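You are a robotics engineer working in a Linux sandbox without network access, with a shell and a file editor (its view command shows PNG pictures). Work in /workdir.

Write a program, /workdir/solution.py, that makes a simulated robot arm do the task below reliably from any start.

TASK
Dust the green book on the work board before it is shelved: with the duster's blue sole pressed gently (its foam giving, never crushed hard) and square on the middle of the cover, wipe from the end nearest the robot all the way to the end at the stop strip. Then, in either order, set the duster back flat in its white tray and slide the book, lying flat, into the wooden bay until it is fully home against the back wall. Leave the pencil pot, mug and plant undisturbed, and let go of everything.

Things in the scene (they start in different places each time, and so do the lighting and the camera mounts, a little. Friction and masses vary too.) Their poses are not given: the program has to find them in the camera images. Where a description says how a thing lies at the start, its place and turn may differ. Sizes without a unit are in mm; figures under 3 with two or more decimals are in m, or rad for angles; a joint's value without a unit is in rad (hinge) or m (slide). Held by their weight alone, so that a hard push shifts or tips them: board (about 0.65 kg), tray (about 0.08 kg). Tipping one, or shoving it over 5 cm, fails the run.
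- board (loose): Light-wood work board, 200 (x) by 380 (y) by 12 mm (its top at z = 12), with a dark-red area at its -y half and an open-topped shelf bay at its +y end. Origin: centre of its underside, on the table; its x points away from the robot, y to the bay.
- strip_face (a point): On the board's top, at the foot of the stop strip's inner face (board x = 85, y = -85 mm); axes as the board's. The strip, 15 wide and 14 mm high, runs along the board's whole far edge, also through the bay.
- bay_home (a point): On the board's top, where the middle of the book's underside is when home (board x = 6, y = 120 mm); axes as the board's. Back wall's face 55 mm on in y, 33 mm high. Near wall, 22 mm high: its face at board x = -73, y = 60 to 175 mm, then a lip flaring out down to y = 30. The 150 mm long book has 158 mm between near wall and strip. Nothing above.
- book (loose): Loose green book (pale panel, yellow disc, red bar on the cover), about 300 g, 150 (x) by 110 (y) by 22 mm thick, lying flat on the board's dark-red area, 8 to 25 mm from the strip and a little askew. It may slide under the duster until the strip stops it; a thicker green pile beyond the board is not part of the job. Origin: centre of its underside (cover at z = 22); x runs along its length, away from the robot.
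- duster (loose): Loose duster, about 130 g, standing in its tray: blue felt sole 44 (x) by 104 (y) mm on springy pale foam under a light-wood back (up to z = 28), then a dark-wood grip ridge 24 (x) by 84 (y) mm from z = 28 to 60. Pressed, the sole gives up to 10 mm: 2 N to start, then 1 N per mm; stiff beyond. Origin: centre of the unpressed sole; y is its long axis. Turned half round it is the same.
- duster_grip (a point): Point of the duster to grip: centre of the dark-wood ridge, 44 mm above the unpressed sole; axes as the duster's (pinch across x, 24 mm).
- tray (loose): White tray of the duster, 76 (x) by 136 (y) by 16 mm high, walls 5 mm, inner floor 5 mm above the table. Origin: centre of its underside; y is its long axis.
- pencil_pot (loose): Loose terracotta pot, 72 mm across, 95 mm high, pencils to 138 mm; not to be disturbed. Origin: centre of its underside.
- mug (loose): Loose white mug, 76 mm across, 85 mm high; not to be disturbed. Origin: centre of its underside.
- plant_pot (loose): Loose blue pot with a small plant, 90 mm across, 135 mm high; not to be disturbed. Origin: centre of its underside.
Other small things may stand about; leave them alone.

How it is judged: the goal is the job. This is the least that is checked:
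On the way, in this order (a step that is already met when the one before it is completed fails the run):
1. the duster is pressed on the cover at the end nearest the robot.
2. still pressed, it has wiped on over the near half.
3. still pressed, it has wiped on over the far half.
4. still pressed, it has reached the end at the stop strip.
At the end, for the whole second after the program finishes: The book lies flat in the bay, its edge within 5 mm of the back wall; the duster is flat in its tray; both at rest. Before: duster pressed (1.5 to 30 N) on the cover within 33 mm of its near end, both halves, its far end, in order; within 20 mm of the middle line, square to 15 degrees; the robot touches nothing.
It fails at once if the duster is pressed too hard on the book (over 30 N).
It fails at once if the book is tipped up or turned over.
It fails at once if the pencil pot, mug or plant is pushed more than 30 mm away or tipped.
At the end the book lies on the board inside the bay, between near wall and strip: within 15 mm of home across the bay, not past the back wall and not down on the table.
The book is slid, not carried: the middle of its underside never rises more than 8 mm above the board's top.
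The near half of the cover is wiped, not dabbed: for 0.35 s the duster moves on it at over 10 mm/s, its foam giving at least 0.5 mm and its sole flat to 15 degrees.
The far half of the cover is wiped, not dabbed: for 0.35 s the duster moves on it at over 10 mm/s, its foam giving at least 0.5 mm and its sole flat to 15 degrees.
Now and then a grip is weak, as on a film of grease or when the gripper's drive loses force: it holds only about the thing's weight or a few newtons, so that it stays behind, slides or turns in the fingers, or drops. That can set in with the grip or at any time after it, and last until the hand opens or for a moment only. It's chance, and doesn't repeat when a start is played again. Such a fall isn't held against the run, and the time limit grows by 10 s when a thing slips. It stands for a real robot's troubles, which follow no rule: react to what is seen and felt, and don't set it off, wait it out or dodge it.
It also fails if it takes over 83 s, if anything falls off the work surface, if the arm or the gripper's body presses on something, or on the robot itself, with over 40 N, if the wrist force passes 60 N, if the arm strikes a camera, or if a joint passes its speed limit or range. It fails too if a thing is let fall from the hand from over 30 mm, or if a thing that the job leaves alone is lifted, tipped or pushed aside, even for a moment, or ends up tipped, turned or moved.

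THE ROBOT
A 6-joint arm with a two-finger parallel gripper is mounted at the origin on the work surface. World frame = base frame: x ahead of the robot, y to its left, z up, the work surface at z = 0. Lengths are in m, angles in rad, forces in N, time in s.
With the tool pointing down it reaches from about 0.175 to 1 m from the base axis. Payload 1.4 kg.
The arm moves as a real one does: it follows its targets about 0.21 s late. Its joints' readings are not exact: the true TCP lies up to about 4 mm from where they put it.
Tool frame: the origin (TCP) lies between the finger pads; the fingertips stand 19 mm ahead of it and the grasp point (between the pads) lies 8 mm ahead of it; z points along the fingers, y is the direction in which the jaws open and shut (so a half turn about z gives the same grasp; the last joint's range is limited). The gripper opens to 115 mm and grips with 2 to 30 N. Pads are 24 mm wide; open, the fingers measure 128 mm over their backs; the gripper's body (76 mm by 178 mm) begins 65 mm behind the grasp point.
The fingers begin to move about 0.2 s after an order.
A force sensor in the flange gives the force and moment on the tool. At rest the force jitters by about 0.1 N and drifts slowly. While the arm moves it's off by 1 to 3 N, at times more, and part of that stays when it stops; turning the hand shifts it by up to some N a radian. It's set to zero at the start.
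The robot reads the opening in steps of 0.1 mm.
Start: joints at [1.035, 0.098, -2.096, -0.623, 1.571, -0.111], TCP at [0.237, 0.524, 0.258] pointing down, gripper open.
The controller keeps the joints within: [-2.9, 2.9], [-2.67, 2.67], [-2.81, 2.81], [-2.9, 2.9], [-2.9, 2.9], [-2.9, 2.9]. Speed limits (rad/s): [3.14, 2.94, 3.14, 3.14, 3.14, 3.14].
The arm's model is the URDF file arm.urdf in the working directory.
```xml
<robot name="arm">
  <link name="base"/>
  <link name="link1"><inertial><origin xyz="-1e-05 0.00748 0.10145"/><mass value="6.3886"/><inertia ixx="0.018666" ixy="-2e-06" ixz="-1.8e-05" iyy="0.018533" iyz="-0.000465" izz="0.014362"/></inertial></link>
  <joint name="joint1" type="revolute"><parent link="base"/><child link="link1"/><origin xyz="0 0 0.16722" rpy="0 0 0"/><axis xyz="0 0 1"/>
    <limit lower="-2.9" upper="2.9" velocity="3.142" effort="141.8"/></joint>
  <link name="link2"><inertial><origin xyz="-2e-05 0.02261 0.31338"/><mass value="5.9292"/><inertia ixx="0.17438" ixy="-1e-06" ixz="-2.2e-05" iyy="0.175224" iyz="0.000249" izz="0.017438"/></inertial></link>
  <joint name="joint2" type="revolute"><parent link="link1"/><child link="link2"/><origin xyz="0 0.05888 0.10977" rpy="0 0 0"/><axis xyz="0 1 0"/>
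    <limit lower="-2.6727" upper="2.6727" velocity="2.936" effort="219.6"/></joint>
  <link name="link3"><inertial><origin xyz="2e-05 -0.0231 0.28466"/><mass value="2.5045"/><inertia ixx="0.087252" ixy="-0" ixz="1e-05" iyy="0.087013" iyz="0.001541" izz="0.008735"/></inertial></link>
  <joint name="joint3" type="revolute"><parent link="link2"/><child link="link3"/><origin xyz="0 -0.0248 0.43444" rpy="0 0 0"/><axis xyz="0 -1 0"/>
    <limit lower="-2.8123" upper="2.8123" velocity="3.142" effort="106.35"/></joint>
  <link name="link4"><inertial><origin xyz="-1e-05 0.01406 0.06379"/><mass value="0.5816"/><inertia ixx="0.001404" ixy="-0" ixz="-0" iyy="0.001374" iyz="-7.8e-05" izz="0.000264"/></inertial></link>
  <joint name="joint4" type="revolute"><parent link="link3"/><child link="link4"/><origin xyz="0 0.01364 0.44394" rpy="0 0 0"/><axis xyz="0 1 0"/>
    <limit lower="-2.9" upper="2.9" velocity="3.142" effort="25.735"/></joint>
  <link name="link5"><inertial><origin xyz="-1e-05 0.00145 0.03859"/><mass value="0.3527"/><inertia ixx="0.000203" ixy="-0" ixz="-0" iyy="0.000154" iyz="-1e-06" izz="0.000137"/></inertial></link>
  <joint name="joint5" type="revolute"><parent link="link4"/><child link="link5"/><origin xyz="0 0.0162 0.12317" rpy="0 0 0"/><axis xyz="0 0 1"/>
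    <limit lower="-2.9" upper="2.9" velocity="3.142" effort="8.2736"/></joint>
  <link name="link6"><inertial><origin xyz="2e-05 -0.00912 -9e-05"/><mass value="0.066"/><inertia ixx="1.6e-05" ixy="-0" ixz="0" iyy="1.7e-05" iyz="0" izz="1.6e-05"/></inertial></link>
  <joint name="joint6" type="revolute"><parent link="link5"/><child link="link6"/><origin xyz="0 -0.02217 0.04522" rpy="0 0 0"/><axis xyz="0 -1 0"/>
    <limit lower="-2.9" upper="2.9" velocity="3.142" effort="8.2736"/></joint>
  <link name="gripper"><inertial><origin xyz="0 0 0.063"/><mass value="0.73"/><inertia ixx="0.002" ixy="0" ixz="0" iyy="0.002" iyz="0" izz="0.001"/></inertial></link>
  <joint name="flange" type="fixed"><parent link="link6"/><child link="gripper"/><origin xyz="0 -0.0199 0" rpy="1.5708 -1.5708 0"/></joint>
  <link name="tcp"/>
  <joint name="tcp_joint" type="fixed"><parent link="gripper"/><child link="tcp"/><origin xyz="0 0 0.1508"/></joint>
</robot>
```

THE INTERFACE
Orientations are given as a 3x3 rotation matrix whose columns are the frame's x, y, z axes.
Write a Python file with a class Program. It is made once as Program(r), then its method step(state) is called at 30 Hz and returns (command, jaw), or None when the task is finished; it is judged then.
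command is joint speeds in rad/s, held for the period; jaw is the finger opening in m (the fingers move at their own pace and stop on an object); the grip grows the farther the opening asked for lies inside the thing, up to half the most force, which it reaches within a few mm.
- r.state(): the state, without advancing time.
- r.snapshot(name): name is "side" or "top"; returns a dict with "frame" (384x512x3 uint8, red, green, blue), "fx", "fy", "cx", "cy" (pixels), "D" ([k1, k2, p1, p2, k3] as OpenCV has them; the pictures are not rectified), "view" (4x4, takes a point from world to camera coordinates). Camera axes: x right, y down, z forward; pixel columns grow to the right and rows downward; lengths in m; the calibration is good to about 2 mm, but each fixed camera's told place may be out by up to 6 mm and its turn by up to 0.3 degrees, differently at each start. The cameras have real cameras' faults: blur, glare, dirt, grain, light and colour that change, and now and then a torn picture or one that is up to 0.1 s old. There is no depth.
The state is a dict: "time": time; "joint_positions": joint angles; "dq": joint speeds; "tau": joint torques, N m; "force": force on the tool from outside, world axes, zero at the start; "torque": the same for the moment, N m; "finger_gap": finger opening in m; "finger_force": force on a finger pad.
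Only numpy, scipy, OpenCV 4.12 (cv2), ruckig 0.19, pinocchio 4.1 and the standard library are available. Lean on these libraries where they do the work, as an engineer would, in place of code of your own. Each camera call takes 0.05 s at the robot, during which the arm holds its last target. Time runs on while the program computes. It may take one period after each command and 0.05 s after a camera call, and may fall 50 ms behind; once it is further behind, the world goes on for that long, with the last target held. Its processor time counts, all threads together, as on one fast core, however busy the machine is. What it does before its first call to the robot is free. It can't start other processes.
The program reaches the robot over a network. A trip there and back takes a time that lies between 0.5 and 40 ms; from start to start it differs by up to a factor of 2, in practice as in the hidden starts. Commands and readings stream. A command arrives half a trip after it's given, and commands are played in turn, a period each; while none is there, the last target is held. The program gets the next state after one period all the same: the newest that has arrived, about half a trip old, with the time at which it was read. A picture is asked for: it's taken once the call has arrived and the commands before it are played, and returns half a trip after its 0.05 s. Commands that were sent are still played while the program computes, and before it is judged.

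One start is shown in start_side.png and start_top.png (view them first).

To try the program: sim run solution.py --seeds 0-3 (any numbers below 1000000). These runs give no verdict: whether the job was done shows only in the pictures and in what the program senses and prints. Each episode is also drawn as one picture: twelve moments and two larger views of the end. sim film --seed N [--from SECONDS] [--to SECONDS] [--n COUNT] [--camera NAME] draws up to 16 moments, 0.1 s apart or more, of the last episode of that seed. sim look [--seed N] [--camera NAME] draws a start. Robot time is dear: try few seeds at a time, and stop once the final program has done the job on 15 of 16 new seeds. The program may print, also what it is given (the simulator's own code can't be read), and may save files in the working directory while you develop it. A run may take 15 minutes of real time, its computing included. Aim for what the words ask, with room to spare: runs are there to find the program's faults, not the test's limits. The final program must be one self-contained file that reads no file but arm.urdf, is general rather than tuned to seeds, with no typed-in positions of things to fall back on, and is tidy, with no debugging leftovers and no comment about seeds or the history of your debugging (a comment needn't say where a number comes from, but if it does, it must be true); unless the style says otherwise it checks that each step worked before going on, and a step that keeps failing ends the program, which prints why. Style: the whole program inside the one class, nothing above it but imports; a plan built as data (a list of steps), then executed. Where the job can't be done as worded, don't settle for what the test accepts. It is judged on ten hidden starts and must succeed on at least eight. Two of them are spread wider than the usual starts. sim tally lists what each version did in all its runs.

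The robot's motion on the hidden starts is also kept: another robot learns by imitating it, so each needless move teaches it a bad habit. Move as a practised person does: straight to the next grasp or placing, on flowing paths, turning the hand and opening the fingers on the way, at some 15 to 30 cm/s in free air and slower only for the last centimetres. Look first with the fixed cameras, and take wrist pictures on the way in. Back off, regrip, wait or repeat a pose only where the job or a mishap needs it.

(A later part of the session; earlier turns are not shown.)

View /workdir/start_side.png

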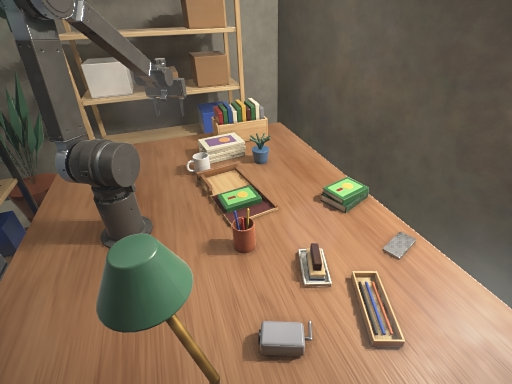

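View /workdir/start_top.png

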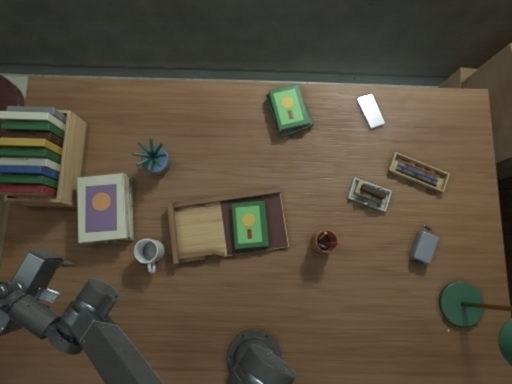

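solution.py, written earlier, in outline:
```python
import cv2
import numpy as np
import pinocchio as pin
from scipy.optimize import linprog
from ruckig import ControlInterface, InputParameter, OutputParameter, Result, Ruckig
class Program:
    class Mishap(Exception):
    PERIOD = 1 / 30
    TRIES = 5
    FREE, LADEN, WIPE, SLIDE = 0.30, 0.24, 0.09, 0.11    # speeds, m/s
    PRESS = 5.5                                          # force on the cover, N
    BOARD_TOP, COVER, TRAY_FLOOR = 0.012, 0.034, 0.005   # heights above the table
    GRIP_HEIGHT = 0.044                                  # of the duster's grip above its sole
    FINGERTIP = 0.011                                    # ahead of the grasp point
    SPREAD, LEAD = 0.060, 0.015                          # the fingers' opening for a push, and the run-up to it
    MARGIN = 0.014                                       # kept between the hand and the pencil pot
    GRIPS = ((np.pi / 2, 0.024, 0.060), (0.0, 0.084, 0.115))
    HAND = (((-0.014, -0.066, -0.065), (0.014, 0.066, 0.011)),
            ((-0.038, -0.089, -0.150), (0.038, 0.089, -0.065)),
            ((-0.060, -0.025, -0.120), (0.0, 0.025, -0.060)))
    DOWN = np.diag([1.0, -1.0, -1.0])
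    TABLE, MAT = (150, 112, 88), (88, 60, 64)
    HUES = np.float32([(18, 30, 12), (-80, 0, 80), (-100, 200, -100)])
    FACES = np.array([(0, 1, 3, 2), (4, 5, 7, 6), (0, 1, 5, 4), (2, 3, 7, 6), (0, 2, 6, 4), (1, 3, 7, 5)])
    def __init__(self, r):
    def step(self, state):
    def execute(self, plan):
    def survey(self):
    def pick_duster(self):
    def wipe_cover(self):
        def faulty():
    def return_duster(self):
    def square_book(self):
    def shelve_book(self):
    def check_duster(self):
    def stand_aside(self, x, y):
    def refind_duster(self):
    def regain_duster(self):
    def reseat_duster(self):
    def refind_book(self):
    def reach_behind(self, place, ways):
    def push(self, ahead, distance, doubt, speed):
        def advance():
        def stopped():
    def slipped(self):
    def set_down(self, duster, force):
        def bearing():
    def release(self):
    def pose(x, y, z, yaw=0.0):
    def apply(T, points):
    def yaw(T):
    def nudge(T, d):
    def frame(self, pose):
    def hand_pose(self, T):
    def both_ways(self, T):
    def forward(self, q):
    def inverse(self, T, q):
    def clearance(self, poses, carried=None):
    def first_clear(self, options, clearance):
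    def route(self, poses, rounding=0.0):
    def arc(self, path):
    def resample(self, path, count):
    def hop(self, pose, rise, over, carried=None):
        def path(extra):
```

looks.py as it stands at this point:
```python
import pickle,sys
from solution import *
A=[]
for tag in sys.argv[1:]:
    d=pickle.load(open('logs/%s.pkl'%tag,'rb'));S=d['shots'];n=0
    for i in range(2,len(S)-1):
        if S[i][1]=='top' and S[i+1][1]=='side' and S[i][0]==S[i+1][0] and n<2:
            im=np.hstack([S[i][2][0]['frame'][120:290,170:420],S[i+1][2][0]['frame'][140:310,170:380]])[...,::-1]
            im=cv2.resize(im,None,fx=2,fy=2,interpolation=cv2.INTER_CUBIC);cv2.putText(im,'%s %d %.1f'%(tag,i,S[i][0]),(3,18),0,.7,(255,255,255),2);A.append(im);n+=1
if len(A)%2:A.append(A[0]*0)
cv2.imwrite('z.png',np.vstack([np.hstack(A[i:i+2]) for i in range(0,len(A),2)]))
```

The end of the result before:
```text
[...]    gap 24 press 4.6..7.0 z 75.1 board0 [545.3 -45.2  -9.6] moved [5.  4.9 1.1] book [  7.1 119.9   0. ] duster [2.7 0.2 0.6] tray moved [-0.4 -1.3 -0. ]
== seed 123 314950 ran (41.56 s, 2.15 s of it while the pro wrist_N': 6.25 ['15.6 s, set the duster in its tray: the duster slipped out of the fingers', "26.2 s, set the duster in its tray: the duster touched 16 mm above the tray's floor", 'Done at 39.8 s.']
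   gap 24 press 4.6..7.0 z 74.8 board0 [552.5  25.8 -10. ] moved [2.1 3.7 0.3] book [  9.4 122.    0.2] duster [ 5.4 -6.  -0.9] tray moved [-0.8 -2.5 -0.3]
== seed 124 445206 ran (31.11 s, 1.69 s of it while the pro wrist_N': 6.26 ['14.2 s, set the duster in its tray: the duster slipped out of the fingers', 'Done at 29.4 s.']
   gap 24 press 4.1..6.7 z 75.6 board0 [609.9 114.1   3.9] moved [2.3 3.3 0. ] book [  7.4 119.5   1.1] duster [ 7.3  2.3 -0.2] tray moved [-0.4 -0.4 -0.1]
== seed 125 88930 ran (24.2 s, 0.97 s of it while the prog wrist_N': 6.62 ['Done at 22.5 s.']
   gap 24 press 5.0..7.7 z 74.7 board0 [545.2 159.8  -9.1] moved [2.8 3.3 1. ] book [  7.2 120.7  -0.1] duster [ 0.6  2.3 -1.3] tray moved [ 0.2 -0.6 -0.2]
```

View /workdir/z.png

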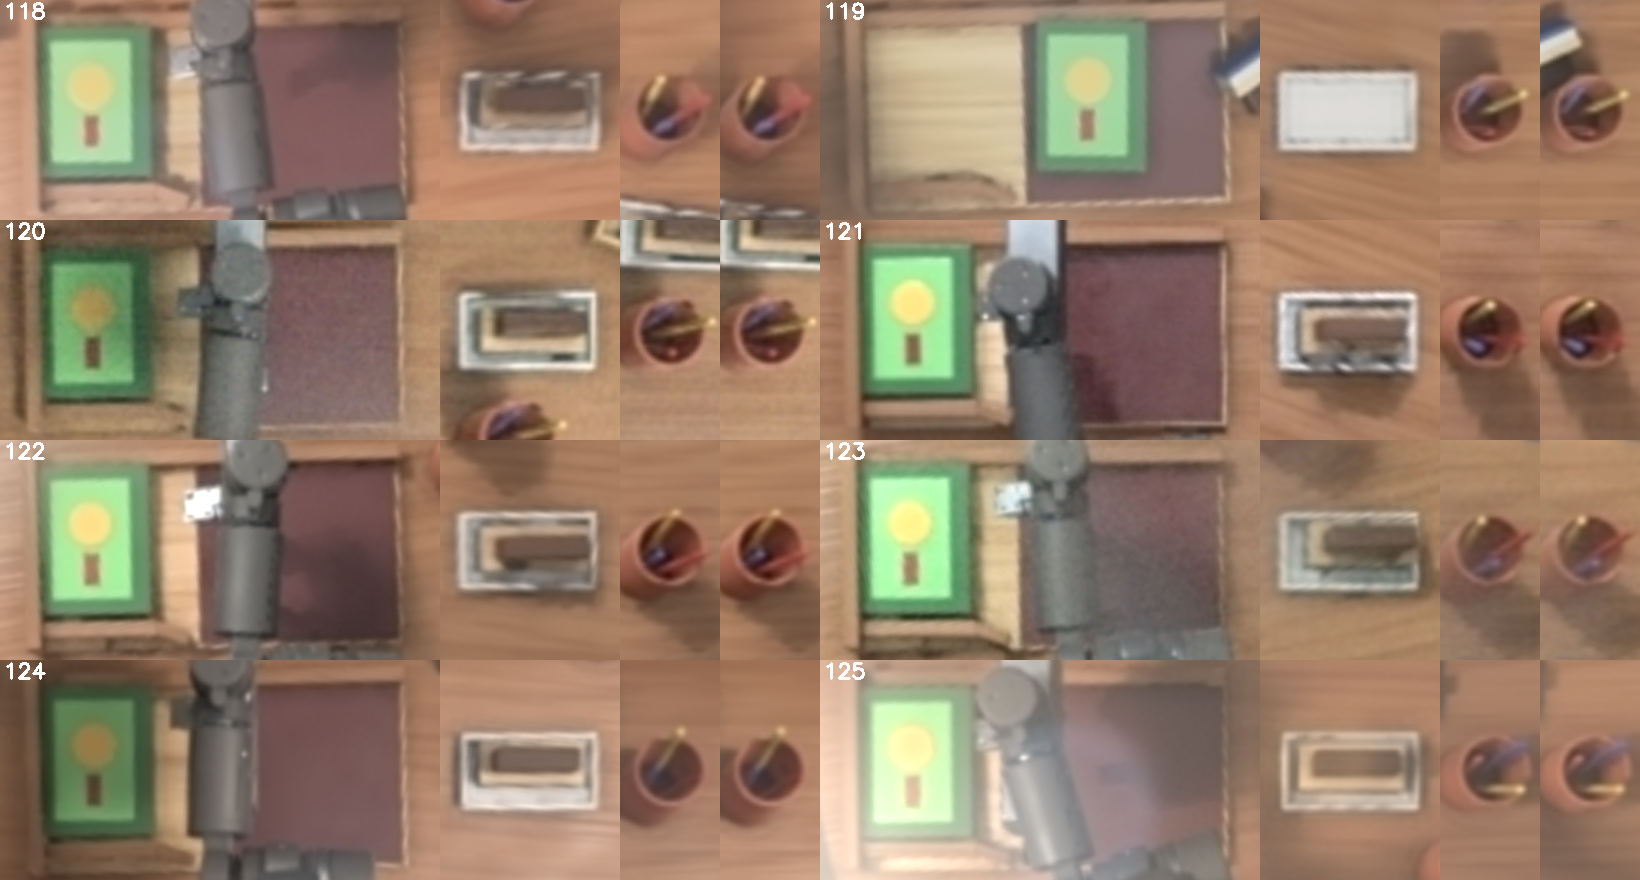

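```bash
cd /workdir; cat > looks.py <<'E'
import pickle,sys
from solution import *
np.set_printoptions(suppress=True,precision=1)
A=[];P=Program(None)
for tag in sys.argv[1:]:
    d=pickle.load(open('logs/%s.pkl'%tag,'rb'));S=d['shots'];L=d['log'];P.camera_fix=d['fix'];P.state=L[0];n=0
    for i in range(2,len(S)-2):
        if S[i][1]=='top' and S[i+1][1]=='side' and S[i][0]==S[i+1][0] and n<4:
            sc=S[i+2][3];G=[l for l in L if l['time']>S[i][0] and l['where'].endswith('pick_duster/wait')]
            if not G: continue
            G=[l for l in G if l['time']<G[0]['time']+2.2];g=G[-1];p=g['hand'][:3,3];ims=[]
            print(tag,i,p*1e3,np.degrees(g['goal'][3:]),[round(l['finger_gap']*1e3) for l in G[::3]],g['finger_force'])
            for j in(i,i+1):
                c=P.develop(S[j][1],S[j][2]);m=P.project(c,p).astype(int);box=np.r_[m-(45,32),m+(45,32)]
                im=np.uint8(np.clip(cv2.resize(P.crop(c['image'],box),None,fx=5,fy=5,interpolation=2)[...,::-1],0,255)).copy()
                T=g['hand'];ends=P.apply(T,[(0,-.03,0),(0,.03,0),(0,0,0),(0,0,-.04)]);uv=np.int32((P.project(c,ends)-box[:2]+.5)*5)
                cv2.line(im,uv[0],uv[1],(255,0,255));cv2.line(im,uv[2],uv[3],(255,255,0));ims.append(im)
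            A.append(np.hstack(ims));cv2.putText(A[-1],'%s %d'%(tag,i),(3,18),0,.7,(255,255,255),2);n+=1
if len(A)%2:A.append(A[0]*0)
cv2.imwrite('z.png',np.vstack([np.hstack(A[i:i+2]) for i in range(0,len(A),2)]))
E
python3 looks.py 233398 135018 314950 445206 282112
```

View /workdir/z.png

```text
233398 2 [400.7 -64.4  71.1] [-96.4   0.1  18.5] [60, 60, 60, 52, 38, 22, 13, 12, 12, 12, 12, 12, 12, 12, 12, 12, 12, 12] 0.0
233398 4 [410.    0.1  78.4] [-101.     0.8   -0. ] [60, 60, 60, 52, 38, 22, 13, 12, 12, 12, 12, 12, 12, 12, 12, 12, 12, 12] 0.0
135018 2 [ 594.1 -212.1   74.7] [-89.2   1.7   6.6] [60, 60, 60, 54, 39, 23, 14, 12, 12, 12, 12, 12, 12, 12, 12, 12, 12, 12] 0.0
135018 4 [ 594.6 -210.1   74.6] [-88.7   1.7   6.9] [60, 60, 60, 54, 39, 23, 14, 12, 12, 12, 12, 12, 12, 12, 12, 12, 12, 12] 0.0
135018 6 [ 594.9 -212.6   74.3] [-89.9   1.5   7.2] [60, 60, 60, 54, 39, 23, 14, 12, 12, 12, 12, 12, 12, 12, 12, 12, 12, 12] 0.0
135018 8 [ 603.1 -121.5   79.5] [-102.    -0.5    0. ] [60, 60, 60, 54, 39] 0.22105107083916664
314950 2 [ 531.  -266.7   52.5] [-14.5  -9.6   0. ] [115, 115, 115, 106, 91, 86, 86, 86, 86, 86, 86, 86, 86, 86, 86, 86, 86, 86] 14.802928991084627
314950 4 [ 490.3 -371.9   50.1] [-102.    0.    0.] [60, 60, 60, 51, 36] 0.02790855069179088
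445206 2 [605.5 -97.4  54.5] [-89.1  -0.   11.6] [60, 60, 60, 51, 36] 0.2560021821409464
282112 2 [ 460.8 -200.2   45.1] [-89.3   0.    0. ] [60, 60, 60, 52, 38] 0.0
```

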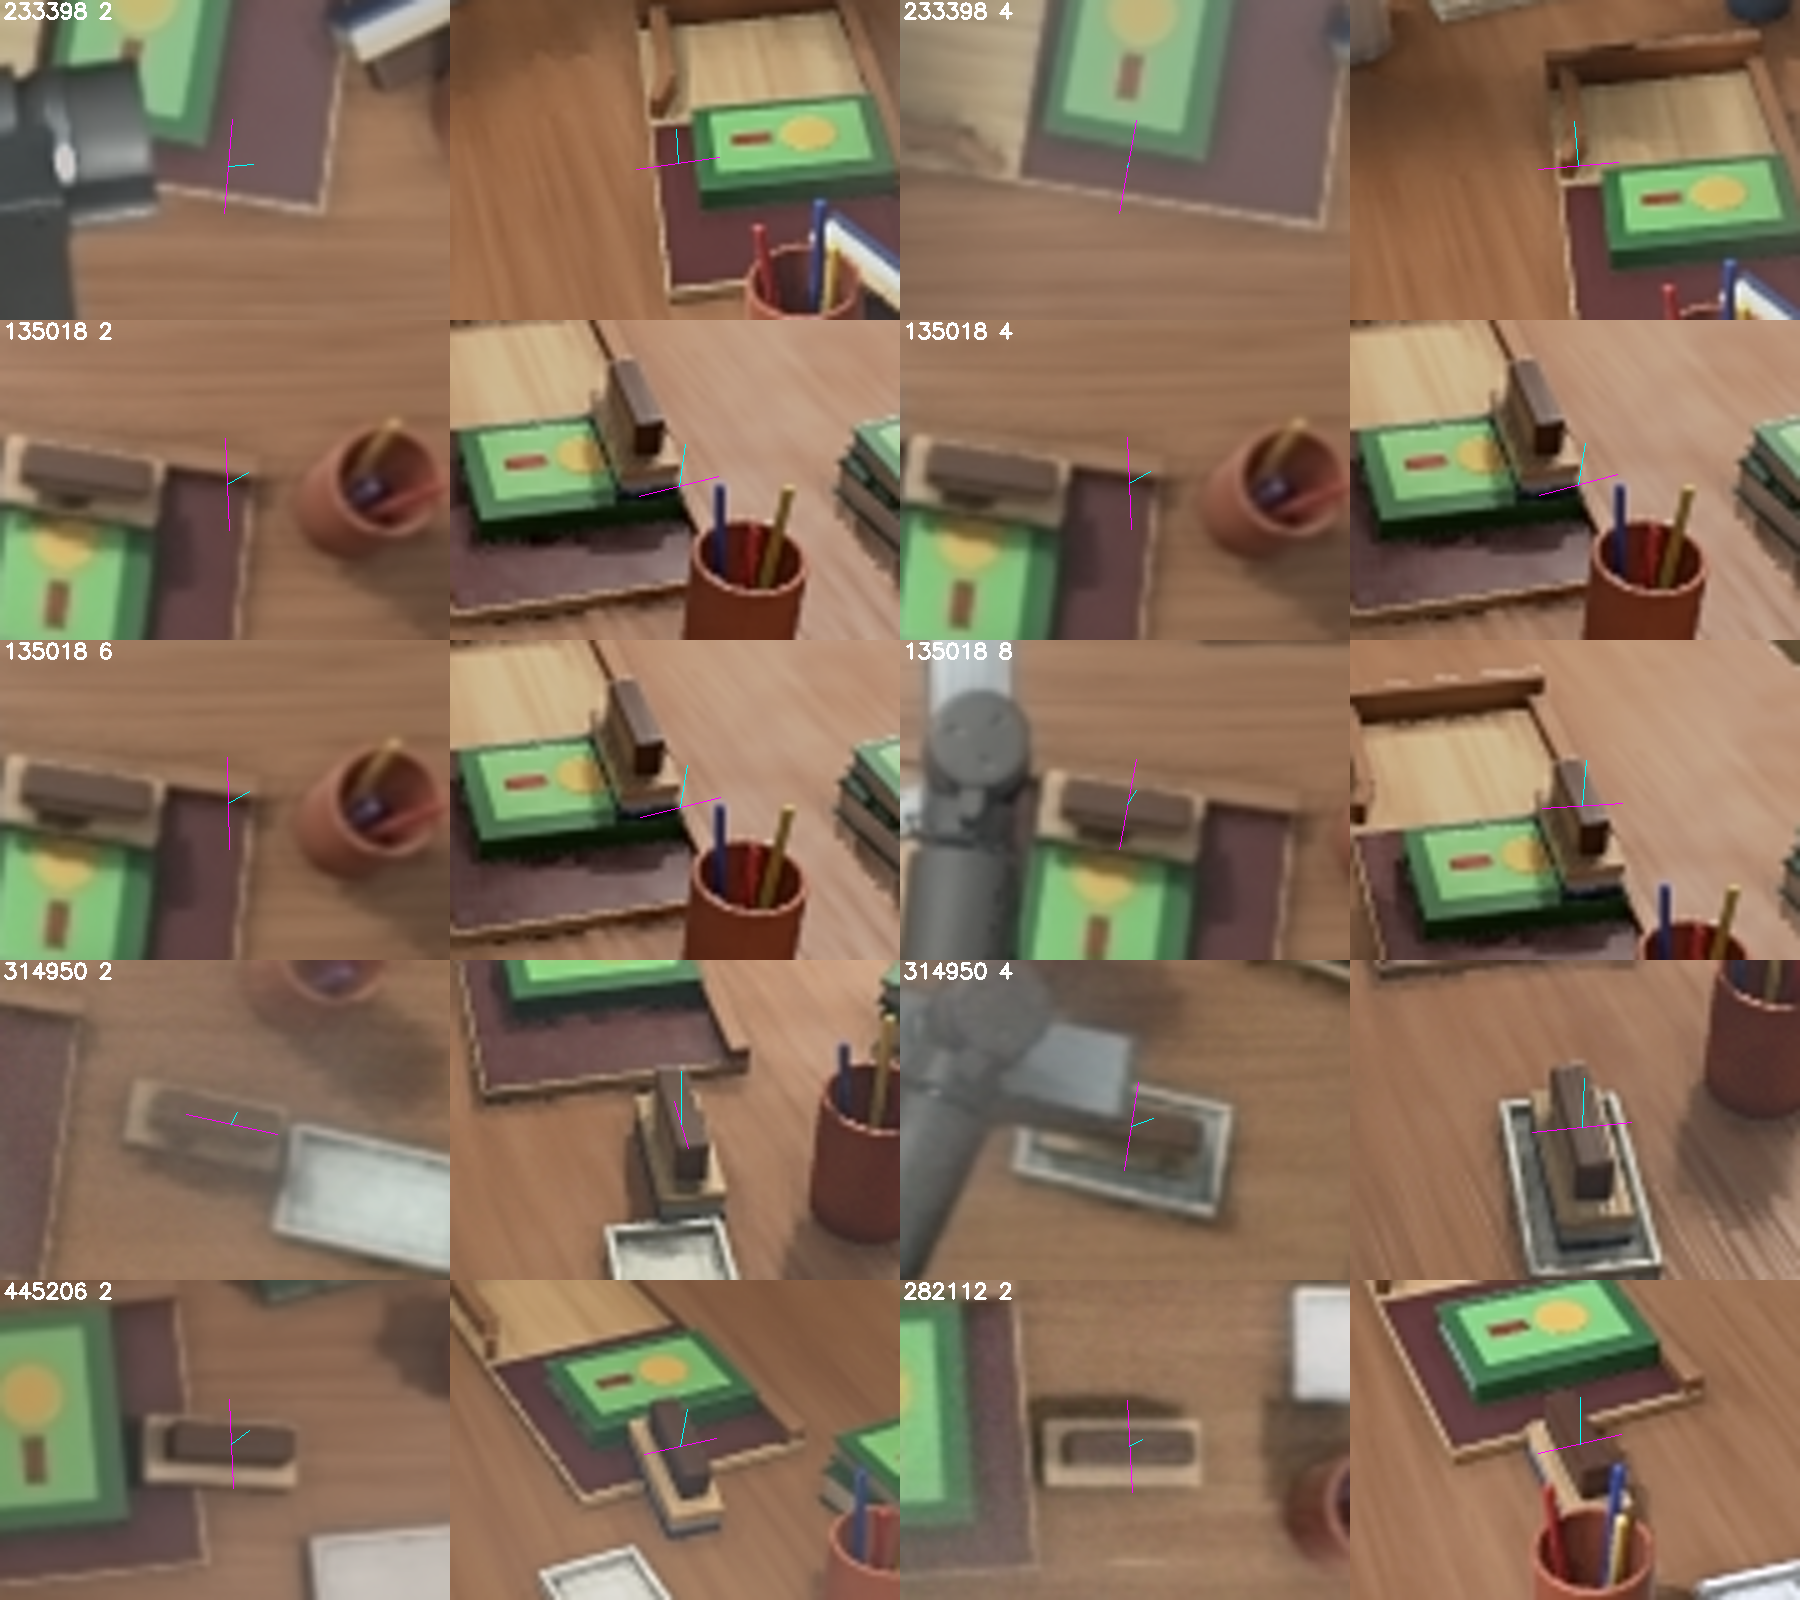

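```bash
cd /workdir && cat -n solution.py | sed -n 1,480p
```

```bash
cd /workdir && cat -n solution.py | sed -n 481,1000p
```

```bash
cd /workdir && cat mkdev.py weak.py summ.py loc.py looks.py ed.py; ls logs | head -50; sim tally
```

```text
     1	import cv2
     2	import numpy as np
     3	import pinocchio as pin
     4	from scipy.optimize import linprog
     5	from ruckig import ControlInterface, InputParameter, OutputParameter, Result, Ruckig
     6	
     7	
     8	class Program:
     9	    """Dusts the green book, sets the duster back in its tray and slides the book into the bay.
    10	
    11	    Things are found by matching drawings of them to the two fixed cameras' pictures; heights and
    12	    contacts are felt with the wrist sensor. A hand pose is (x, y, z, turn, tilt x, tilt y) of the
    13	    grasp point. Whatever takes time is a generator that yields once per control period.
    14	    """
    15	
    16	    class Mishap(Exception):
    17	        """A step did not work."""
    18	
    19	    PERIOD = 1 / 30
    20	    TRIES = 5
    21	    FREE, LADEN, WIPE, SLIDE = 0.30, 0.24, 0.09, 0.11    # speeds, m/s
    22	    PRESS = 5.5                                          # force on the cover, N
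    23	    BOARD_TOP, COVER, TRAY_FLOOR = 0.012, 0.034, 0.005   # heights above the table
    24	    GRIP_HEIGHT = 0.044                                  # of the duster's grip above its sole
    25	    FINGERTIP = 0.011                                    # ahead of the grasp point
    26	    SPREAD, LEAD = 0.060, 0.015                          # the fingers' opening for a push, and the run-up to it
    27	    MARGIN = 0.014                                       # kept between the hand and the pencil pot
    28	
    29	    # Ways to hold the duster's ridge: the hand's turn on it, the width pinched, the opening beforehand.
    30	    GRIPS = ((np.pi / 2, 0.024, 0.060), (0.0, 0.084, 0.115))
    31	    # The hand as boxes (low and high corner) in tool axes from the grasp point: fingers, body, bracket.
    32	    HAND = (((-0.014, -0.066, -0.065), (0.014, 0.066, 0.011)),
    33	            ((-0.038, -0.089, -0.150), (0.038, 0.089, -0.065)),
    34	            ((-0.060, -0.025, -0.120), (0.0, 0.025, -0.060)))
    35	    DOWN = np.diag([1.0, -1.0, -1.0])
    36	
    37	    TABLE, MAT = (150, 112, 88), (88, 60, 64)
    38	    # Log colour to brightness, blue against red and green against both: shadows hardly show in it.
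    39	    HUES = np.float32([(18, 30, 12), (-80, 0, 80), (-100, 200, -100)])
    40	    FACES = np.array([(0, 1, 3, 2), (4, 5, 7, 6), (0, 1, 5, 4), (2, 3, 7, 6), (0, 2, 6, 4), (1, 3, 7, 5)])
    41	
    42	    def __init__(self, r):
    43	        cv2.setNumThreads(1)
    44	        self.r = r
    45	        self.arm = pin.buildModelFromUrdf("arm.urdf")
    46	        self.arm_data = self.arm.createData()
    47	        self.tcp = self.arm.getFrameId("tcp")
    48	        self.corners, self.colours = self.models()
    49	        self.scene = {}                  # name: 4x4 pose
    50	        self.camera_fix = {"top": np.eye(4), "side": np.eye(4)}
    51	        self.first = None                # the cameras' pictures and the scene at the start
    52	        self.grip = None                 # (the duster's pose in the hand, the width pinched) while it is held
    53	        self.trail = []                  # the ends of the stretch where the duster was lost
    54	        self.caught = False              # the duster was let go above the tray's floor
    55	        self.aim = np.zeros(2)           # learnt from such a miss
    56	        self.forces, self.drags = [], []
    57	        self.q = self.goal = None
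    58	        self.jaw = 0.115
    59	        # Each step: its name, what it does, and what puts things right before it is tried again.
    60	        plan = [
    61	            ("look at the table", self.survey, None),
    62	            ("brace the book against the strip", self.square_book, self.refind_book),
    63	            ("pick up the duster", self.pick_duster, self.refind_duster),
    64	            ("wipe the cover", self.wipe_cover, self.regain_duster),
    65	            ("set the duster in its tray", self.return_duster, self.regain_duster),
    66	            ("slide the book home", self.shelve_book, self.refind_book),
    67	            ("check the duster", self.check_duster, self.reseat_duster),
    68	        ]
    69	        self.work = self.execute(plan)
    70	
    71	    # ---------------------------------------------------------------- running the plan
    72	
    73	    def step(self, state):
    74	        self.state = state
    75	        self.forces = self.forces[-29:] + [np.asarray(state["force"])]
    76	        # The level force at the fingertips, from the moment, which is far less noisy than the force.
    77	        self.drags = self.drags[-29:] + [np.cross((0, 0, 1), state["torque"]) / 0.165]
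    78	        self.hand = self.forward(state["joint_positions"])
    79	        if self.q is None:
    80	            self.q = np.array(state["joint_positions"])
    81	            self.goal = self.hand_pose(self.hand)
    82	        try:
    83	            next(self.work)
    84	        except StopIteration:
    85	            return None
    86	        speeds = (self.inverse(self.frame(self.goal), self.q) - self.q) / self.PERIOD
    87	        speeds /= max(1.0, np.abs(speeds).max() / 2.2)
    88	        self.q = self.q + speeds * self.PERIOD
    89	        return speeds, self.jaw
    90	
    91	    def execute(self, plan):
    92	        for name, action, remedy in plan:
    93	            for attempt in range(self.TRIES):
    94	                try:
    95	                    if attempt and remedy:
    96	                        yield from remedy()
    97	                    yield from action()
    98	                    break
    99	                except self.Mishap as why:
   100	                    print(f"{self.state['time']:.1f} s, {name}: {why}")
   101	            else:
   102	                print(f"Giving up: could not {name} in {self.TRIES} tries.")
   103	                return
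   104	        print(f"Done at {self.state['time']:.1f} s.")
   105	
   106	    # ---------------------------------------------------------------- the steps
   107	
   108	    def survey(self):
   109	        yield
   110	        cams = self.look()
   111	        found = {**self.find_board(cams), **self.find_tray(cams)}
   112	        views = [dict(found), {}]
   113	        for pair in (("board", "book"), ("tray", "duster")):
   114	            views[0].update(self.fit(cams[:1], {n: found[n] for n in pair}, pair))
   115	            views[1].update(self.fit(cams[1:], {n: views[0][n] for n in pair}, pair))
   116	        self.scene = self.reconcile(cams, views)
   117	        self.scene["board"] = self.true_up(cams[0], self.scene)
   118	        self.scene = self.fit(cams, self.scene, ["board"], axes=(0, 1), blurs=(2, 1, 1, 0, 0))
   119	        self.scene.update(self.find_pot(cams))
   120	        for names in (["book"], ["board"], ["tray", "duster"], ["pot"]):
   121	            if max(self.likeness(cam, self.scene, names, blur=1.0) for cam in cams) < 0.12:
   122	                self.camera_fix = {name: np.eye(4) for name in self.camera_fix}
   123	                raise self.Mishap(f"the {names[0]} is not to be seen")
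   124	        self.first = cams, dict(self.scene)
   125	
   126	    def pick_duster(self):
   127	        """Pinch the ridge across its width, or end to end if the hand would come too near the pencils."""
   128	        duster = self.scene["duster"]
   129	        options = []
   130	        for turn, width, opening in self.GRIPS:
   131	            ridge = duster @ self.pose(0, 0, self.GRIP_HEIGHT, turn)
   132	            ridge[:3, :3] = ridge[:3, :3] @ self.DOWN
   133	            options += [(pose, width, opening) for pose in self.both_ways(ridge)]
   134	        grasp, width, opening = self.first_clear(options, lambda option: self.clearance([option[0]]))
   135	        yield from self.descend(self.hop(grasp, rise=0.06, over=grasp[2] + 0.075), opening)
   136	        self.jaw = width - 0.012
   137	        yield from self.wait(0.3)
   138	        yield from self.wait(1.5, lambda: self.state["finger_gap"] < width + 0.002 and self.state["finger_force"] > 8)
   139	        if abs(self.state["finger_gap"] - width) > 0.004:
   140	            raise self.Mishap("the fingers missed the ridge")
   141	        self.grip = np.linalg.inv(self.frame(np.r_[grasp[:2], self.hand[2, 3], grasp[3:]])) @ duster, self.state["finger_gap"]
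   142	
   143	    def wipe_cover(self):
   144	        """One pressed stroke along the middle of the cover, the sole reaching just over each end."""
   145	        book = self.scene["book"]
   146	        offset, unloaded, free_drag = yield from self.set_down(book @ self.pose(-0.057, 0, 0.022), self.PRESS)
   147	        if abs(offset) > 0.0055:
   148	            raise self.Mishap(f"the duster has shifted in the fingers: it met the cover {offset * 1000:+.0f} mm off")
   149	
   150	        heading, loads, drags = book[:3, 0], [], []
   151	
   152	        def faulty():
   153	            loads.append(self.steady_force()[2] - unloaded)
   154	            drags.append((free_drag - self.drags[-1]) @ heading)
   155	            let_up = len(drags) > 20 and max(drags[-4:]) < 0.6 * np.median(drags[10:-4])
   156	            return self.slipped() or let_up or loads[-1] > self.PRESS + 5
   157	
   158	        yield from self.wait(0.1)
   159	        halted = yield from self.travel(self.route([self.goal + np.r_[2 * 0.057 * heading, 0, 0, 0]]), self.WIPE, halt=faulty)
   160	        yield from self.wait(0.15)
   161	        self.scene["duster"] = self.hand @ self.grip[0]
   162	        if halted or self.slipped() or min(np.mean(half) for half in np.array_split(loads, 2)) < 3.2:
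   163	            raise self.Mishap("the duster did not stay evenly pressed on the cover")
   164	
   165	    def return_duster(self):
   166	        seat = self.pose(*self.aim, 0) @ self.scene["tray"] @ self.pose(0, 0, self.TRAY_FLOOR)
   167	        offset, _, _ = yield from self.set_down(seat, 2.5)
   168	        yield from self.release()
   169	        self.scene["duster"] = seat
   170	        self.caught = offset > 0.005
   171	        if self.caught:
   172	            raise self.Mishap(f"the duster touched {offset * 1000:.0f} mm above the tray's floor")
   173	        self.update_book(self.look(["top"])[0])
   174	
   175	    def square_book(self):
   176	        """Nudge the book against the strip, which holds it for the wipe and lines it up with the bay."""
   177	        board = self.scene["board"]
   178	        book = np.linalg.inv(board) @ self.scene["book"]
   179	        if book[0, 3] - 0.055 * abs(book[1, 0]) > 0.004 or book[1, 3] > 0.015:
   180	            return
   181	        x, y, _ = self.apply(book, (-0.075, 0, 0))
   182	        place = board @ self.pose(x - 0.012 - self.LEAD, y, 0)
   183	        # With both fingers side by side; if the pot leaves no room for that, with their backs.
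   184	        yield from self.reach_behind(place, [(0, 0, self.SPREAD), (np.pi / 2, 0, 0.01)])
   185	        yield from self.push(board[:3, 0], -0.065 - x, (0.005, 0.009), 0.04)
   186	        self.scene["book"] = board @ self.pose(0.011, y, self.BOARD_TOP)
   187	
   188	    def shelve_book(self):
   189	        """Push on the book's spine with the fingers spread, which keeps it square, until the back wall is felt."""
   190	        yield from self.square_book()
   191	        board = self.scene["board"]
   192	        x, y, _ = self.apply(np.linalg.inv(board) @ self.scene["book"], (0, -0.055, 0))
   193	        place = board @ self.pose(x, y - 0.012 - self.LEAD, 0)
   194	        yield from self.reach_behind(place, [(np.pi / 2, lean, self.SPREAD) for lean in (0, 0.2, 0.4)])
   195	        felt, short = yield from self.push(board[:3, 1], 0.065 - y, (0.004, 0.009), self.SLIDE)
   196	        back = np.r_[-board[:3, 1], 0, 0, 0]
   197	        yield from self.travel(self.route([self.goal + 0.02 * back, self.goal + 0.07 * back + (0, 0, 0.06, 0, 0, 0)], 0.02), self.LADEN)
   198	        yield from self.wait(0.2)
   199	        if short > 0.010:
   200	            raise self.Mishap(f"the book stuck {short * 1000:.0f} mm short of the wall")
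   201	        if self.update_book(self.look(["top"])[0]):
   202	            short = 0.120 - (np.linalg.inv(self.scene["board"]) @ self.scene["book"])[1, 3]
   203	            if short > (0.008 if felt else 0.004):
   204	                raise self.Mishap(f"the book is seen {short * 1000:.0f} mm short of the wall")
   205	        elif not felt:
   206	            raise self.Mishap("the book was neither felt nor seen to be home")
   207	
   208	    def check_duster(self):
   209	        """It was felt to reach the tray's floor; see that it is still there."""
   210	        yield
   211	        cams, pair = self.look(), ("tray", "duster")
   212	        seen = self.fit(cams, {name: self.scene[name] for name in pair}, pair)
   213	        T = np.linalg.inv(seen["tray"]) @ seen["duster"]
   214	        if np.abs(T[:2, 3]).max() > 0.015 or max(self.likeness(cam, seen, ["duster"], blur=1.0) for cam in cams) < 0.3:
   215	            raise self.Mishap("the duster is not seen in its tray")
   216	        self.scene.update(seen)
   217	
   218	    # ---------------------------------------------------------------- putting things right
   219	
   220	    def stand_aside(self, x, y):
   221	        """Let go and take the hand up and out of the cameras' way."""
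   222	        yield from self.release()
   223	        up = np.r_[self.goal[:2], 0.2, self.goal[3:]]
   224	        aside = self.both_ways(self.frame(np.r_[max(x, 0.4), y, 0.2, self.goal[3], 0, 0]))[0]
   225	        yield from self.travel(self.route([up, aside], 0.06), self.FREE)
   226	        yield from self.wait(0.25)
   227	
   228	    def refind_duster(self):
   229	        """It lies somewhere between where it last was and where the hand is now."""
   230	        if self.goal[2] < 0.19 or not self.trail:
   231	            self.trail = [self.scene["duster"][:2, 3], self.hand[:2, 3]]
   232	        x, y = np.max(self.trail, axis=0)
   233	        yield from self.stand_aside(min(x, 0.55), min(max(y + 0.2, self.goal[1] + 0.05), 0.4))
   234	        cams = self.look()
   235	        self.locate_duster(cams, self.trail)
   236	        self.update_book(cams[0])
   237	        if self.caught:
   238	            miss = self.scene["duster"][:2, 3] - self.scene["tray"][:2, 3]
   239	            self.aim, self.caught = np.clip(self.aim - miss / 2, -0.007, 0.007), False
   240	
   241	    def regain_duster(self):
   242	        yield from self.refind_duster()
   243	        yield from self.pick_duster()
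   244	
   245	    def reseat_duster(self):
   246	        yield from self.regain_duster()
   247	        yield from self.return_duster()
   248	        yield from self.stand_aside(*self.scene["tray"][:2, 3] + (0, 0.25))
   249	
   250	    def refind_book(self):
   251	        yield from self.stand_aside(self.scene["book"][0, 3], self.scene["board"][1, 3] - 0.3)
   252	        if not self.update_book(self.look(["top"])[0]):
   253	            raise self.Mishap("the book is not to be seen")
   254	
   255	    # ---------------------------------------------------------------- handling the book
   256	
   257	    def reach_behind(self, place, ways):
   258	        """Bring the fingertips down to a place on the board in the first (turn, lean, opening) that clears the pot."""
   259	        options = []
   260	        for turn, lean, opening in ways:
   261	            T = self.pose(0, 0, self.BOARD_TOP + 0.0065 + self.FINGERTIP) @ place
   262	            T[:3, :3] = T[:3, :3] @ pin.utils.rotate("x", -lean) @ pin.utils.rotate("z", turn) @ self.DOWN
   263	            options += [(pose, opening) for pose in self.both_ways(T)]
   264	        start, opening = self.first_clear(options, lambda option: self.clearance([option[0]]))
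   265	        by_book = self.goal[2] < self.COVER + self.FINGERTIP
   266	        yield from self.descend(self.hop(start, rise=0.03 if by_book else 0.05, over=0.07 if by_book else 0.1), opening)
   267	
   268	    def push(self, ahead, distance, doubt, speed):
   269	        """Meet the book just ahead and slide it to its stop, expected within `doubt` (less, more) of a distance.
   270	
   271	        Ends a little way back from the book. Returns whether a stop was felt, and how far short of the distance.
   272	        """
   273	        start, across = self.goal.copy(), np.cross((0, 0, 1), ahead)
   274	        free_drag, free_lift = np.median(self.drags[-4:], 0), self.steady_force()[2]
   275	        course = [self.LEAD + 0.022, 0.05, 0.0, 0.0]
   276	        met, loads, aside, rise = None, [], 0.0, 0.0
   277	
   278	        def advance():
   279	            return (self.hand[:3, 3] - start[:3]) @ ahead
   280	
   281	        def stopped():
   282	            if len(loads) < 10:
   283	                return False
   284	            short, level = distance - (advance() - met), np.median(loads[:-4])
   285	            if short < doubt[0]:
   286	                return np.mean(loads[-3:]) > 1.15 * level + 0.3
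   287	            return short > 0.03 and len(loads) > 16 and np.median(loads[-7:]) > 1.25 * level + 0.3
   288	
   289	        for along in self.profile(course, stopped):
   290	            drag = self.drags[-1] - free_drag
   291	            if met is None and -drag @ ahead > 0.45:
   292	                met = advance()
   293	                course[:] = min(met, self.LEAD + 0.012) + distance + doubt[1], speed, sum(doubt) + 0.003, 0.018
   294	            if met is not None:
   295	                # The load, less the friction that comes of the fingers bearing down on the book.
   296	                loads.append(-drag @ ahead - 0.35 * (self.steady_force(2)[2] - free_lift))
   297	                # Give way to a side wall.
   298	                aside += 0.0002 * np.clip(drag @ across - np.clip(drag @ across, -0.4, 0.4), -1.5, 1.5)
   299	            # Rising slowly keeps the fingers' own friction from pinning the book down.
   300	            rise = min(rise + 0.002 * self.PERIOD, 0.008)
   301	            self.goal = start + np.r_[along * ahead + aside * across + (0, 0, rise), 0, 0, 0]
   302	            yield
   303	        felt = self.halted
   304	        if not felt:
   305	            yield from self.wait(0.25, lambda: advance() > along - 0.0015)
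   306	        reached = advance()
   307	        yield from self.ease(self.goal + np.r_[(reached - along - 0.006) * ahead, 0, 0, 0], 0.13)
   308	        if met is None:
   309	            raise self.Mishap("the fingers did not meet the book")
   310	        return felt, distance - (reached - met)
   311	
   312	    # ---------------------------------------------------------------- handling the duster
   313	
   314	    def slipped(self):
   315	        return self.grip is not None and abs(self.state["finger_gap"] - self.grip[1]) > 0.003
   316	
   317	    def set_down(self, duster, force):
   318	        """Carry the duster to a pose and lower it until it bears with a force.
   319	
   320	        Returns how far above that pose the sole touched, and the upward force and the drag read just before.
   321	        """
   322	        pose = self.both_ways(duster @ np.linalg.inv(self.grip[0]))[0]
   323	        path = self.hop(pose - (0, 0, 0.012, 0, 0, 0), rise=0.03, over=self.COVER + self.GRIP_HEIGHT + 0.028, carried=self.grip[0])
   324	        touch, aloft = [], []
   325	
   326	        def bearing():
   327	            away = self.hand[:3, 3] - pose[:3]
   328	            if aloft or self.hand[2, 3] > start + 0.015:
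   329	                aloft.append(self.forces[-1][2])
   330	            if len(aloft) > 8 and not touch and np.linalg.norm(away[:2]) < 0.04:
   331	                unloaded = np.median(aloft[-14:-3])
   332	                load = np.mean(aloft[-2:]) - unloaded
   333	                if load > (3.0 if away[2] < 0.016 else 4.0):
   334	                    # The foam gives 1 mm a newton beyond its first two.
   335	                    touch.extend((away[2] + min(load - 2, 4) / 1000, unloaded, np.median(self.drags[-14:-3], 0)))
   336	            return bool(touch) or self.slipped()
   337	
   338	        start = self.hand[2, 3]
   339	        yield from self.travel(path, self.LADEN, 0.020, 0.025, bearing)
   340	        yield from self.wait(0.3, bearing)
   341	        if self.slipped():
   342	            raise self.Mishap("the duster slipped out of the fingers")
   343	        if not touch:
   344	            raise self.Mishap("the duster met nothing")
   345	        yield from self.ease(np.r_[self.goal[:2], pose[2] + touch[0] - (force - 2) / 1000, self.goal[3:]], 0.1)
   346	        return touch
   347	
   348	    def release(self):
   349	        if self.grip is not None:
   350	            self.jaw = self.SPREAD if self.grip[1] < 0.04 else 0.115
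   351	            self.grip = None
   352	            yield from self.wait(0.8, lambda: self.state["finger_gap"] > self.jaw - 0.024)
   353	
   354	    # ---------------------------------------------------------------- poses and motion
   355	
   356	    @staticmethod
   357	    def pose(x, y, z, yaw=0.0):
   358	        c, s = np.cos(yaw), np.sin(yaw)
   359	        return np.array([[c, -s, 0, x], [s, c, 0, y], [0, 0, 1, z], [0, 0, 0, 1.0]])
   360	
   361	    @staticmethod
   362	    def apply(T, points):
   363	        return np.asarray(points) @ T[:3, :3].T + T[:3, 3]
   364	
   365	    @staticmethod
   366	    def yaw(T):
   367	        return np.arctan2(T[1, 0] - T[0, 1], T[0, 0] + T[1, 1])
   368	
   369	    @staticmethod
   370	    def nudge(T, d):
   371	        """T shifted by d[:3] and turned about its own origin by d[3:], both in world axes."""
   372	        moved = T.copy()
   373	        moved[:3, :3] = pin.exp3(np.asarray(d[3:], float)) @ T[:3, :3]
   374	        moved[:3, 3] += d[:3]
   375	        return moved
   376	
   377	    def frame(self, pose):
   378	        """A hand pose as a matrix. Low down near the base the elbow would fold too far, so there the hand leans out."""
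   379	        T = self.pose(*pose[:4])
   380	        radius = np.hypot(*pose[:2])
   381	        inside = max(0.352 - radius, 0)
   382	        lean = 5 * inside ** 2 / (inside + 0.012) * np.clip((0.24 - pose[2]) / 0.1, 0, 1)
   383	        outwards = pin.exp3(np.array([-pose[1], pose[0], 0]) * lean / radius)
   384	        T[:3, :3] = outwards @ T[:3, :3] @ pin.exp3(np.array([pose[4], pose[5], 0.0])) @ self.DOWN
   385	        return T
   386	
   387	    def hand_pose(self, T):
   388	        R = T[:3, :3] @ self.DOWN
   389	        turn = self.yaw(R)
   390	        return np.r_[T[:3, 3], turn, pin.log3(pin.utils.rotate("z", -turn) @ R)[:2]]
   391	
   392	    def both_ways(self, T):
   393	        """The hand poses, half turns apart, that grip alike and that the last joint reaches; the nearest first."""
   394	        pose = self.hand_pose(T)
   395	        swing = np.arctan2(pose[1], pose[0]) - np.arctan2(self.goal[1], self.goal[0])
   396	        options = []
   397	        for k in range(-3, 4):
   398	            turn = pose[3] + k * np.pi
   399	            wrist = self.q[5] + swing - (turn - self.goal[3])
   400	            if abs(wrist) < 2.6:
   401	                options.append((abs(wrist - self.q[5]), np.r_[pose[:3], turn, pose[4:] * (-1) ** k]))
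   402	        return [pose for _, pose in sorted(options, key=lambda option: option[0])]
   403	
   404	    def forward(self, q):
   405	        pin.framesForwardKinematics(self.arm, self.arm_data, np.asarray(q, float))
   406	        return self.arm_data.oMf[self.tcp].homogeneous @ self.pose(0, 0, 0.008)
   407	
   408	    def inverse(self, T, q):
   409	        target = pin.SE3(T @ self.pose(0, 0, -0.008))
   410	        for _ in range(3):
   411	            self.forward(q)
   412	            error = pin.log6(self.arm_data.oMf[self.tcp].actInv(target)).vector
   413	            J = pin.computeFrameJacobian(self.arm, self.arm_data, q, self.tcp)
   414	            q = np.clip(q + np.linalg.solve(J.T @ J + 1e-6 * np.eye(6), J.T @ error),
   415	                        self.arm.lowerPositionLimit + 0.03, self.arm.upperPositionLimit - 0.03)
   416	        return q
   417	
   418	    def clearance(self, poses, carried=None):
   419	        """The least distance between the pencil pot and the hand, with what it carries, over some poses."""
   420	        ring = np.array([(np.cos(a), np.sin(a)) for a in np.linspace(0, 2 * np.pi, 20, endpoint=False)])
   421	        shell = np.vstack([np.c_[ring * radius, np.full(20, z)] for radius, z in
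   422	                           ((0.036, 0.03), (0.036, 0.065), (0.036, 0.095), (0.028, 0.118), (0.031, 0.138), (0.015, 0.138))])
   423	        boxes = list(self.HAND)
   424	        if carried is not None:
   425	            points = self.apply(carried, self.corners["duster"].reshape(-1, 3))
   426	            boxes.append((points.min(0), points.max(0)))
   427	        low, high = np.array(boxes).transpose(1, 0, 2)[:, :, None]
   428	        points = np.vstack([self.apply(np.linalg.inv(self.frame(p)) @ self.scene["pot"], shell) for p in poses])
   429	        return np.linalg.norm(np.maximum(np.maximum(low - points, points - high), 0), axis=2).min()
   430	
   431	    def first_clear(self, options, clearance):
   432	        """The first option that keeps the margin from the pot, else the one that comes nearest to it."""
   433	        room = []
   434	        for option in options:
   435	            room.append(clearance(option))
   436	            if room[-1] >= self.MARGIN:
   437	                return option
   438	        return options[int(np.argmax(np.round(room, 3)))]
   439	
   440	    def route(self, poses, rounding=0.0):
   441	        """A dense path from the present goal through some poses, its corners rounded."""
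   442	        poses = [self.goal, *poses]
   443	        t = np.linspace(0, 1, 12)[:, None]
   444	        path = [poses[0]]
   445	        for i, corner in enumerate(poses[1:-1], 1):
   446	            ends = []
   447	            for j in (i - 1, i + 1):
   448	                share = 0.75 if j in (0, len(poses) - 1) else 0.5
   449	                leg = poses[j] - corner
   450	                ends.append(corner + leg * min(share, rounding / (np.linalg.norm(leg[:3]) + 1e-9)))
   451	            path.extend((1 - t) ** 2 * ends[0] + 2 * t * (1 - t) * corner + t ** 2 * ends[1])
   452	        return self.resample(np.array(path + [poses[-1]]), 120)
   453	
   454	    def arc(self, path):
   455	        steps = np.diff(path, axis=0) * (1, 1, 1, 0.14, 0.14, 0.14)
   456	        return np.r_[0, np.cumsum(np.linalg.norm(steps, axis=1) + 1e-9)]
   457	
   458	    def resample(self, path, count):
   459	        arc = self.arc(path)
   460	        return np.transpose([np.interp(np.linspace(0, arc[-1], count), arc, column) for column in path.T])
   461	
   462	    def hop(self, pose, rise, over, carried=None):
   463	        """Up, across and down onto a pose, turning on the way; no higher than the pencil pot makes needful."""
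   464	        if self.goal[2] > 0.17:
   465	            rise = 0.0
   466	
   467	        def path(extra):
   468	            up = np.r_[self.goal[:2], max(self.goal[2] + rise, over + extra), self.goal[3:]]
   469	            down = np.r_[pose[:2], over + extra, pose[3:]]
   470	            return self.route([up, down, pose] if up[2] > self.goal[2] else [down, pose], 0.035 if rise else 0.07)
   471	
   472	        return path(self.first_clear((0.0, 0.03, 0.06, 0.1, 0.14), lambda extra: self.clearance(path(extra)[::3], carried)))
   473	
   474	    def profile(self, course, halt):
   475	        """Jerk-limited progress along a course, which may change on the way; brakes once halt() is true.
   476	
   477	        A course is (length, speed, length of the last part, the creeping speed there).
   478	        """
   479	        otg, now, then = Ruckig(1, self.PERIOD), InputParameter(1), OutputParameter(1)
   480	        now.max_acceleration, now.max_jerk = [0.9], [8.0]
```

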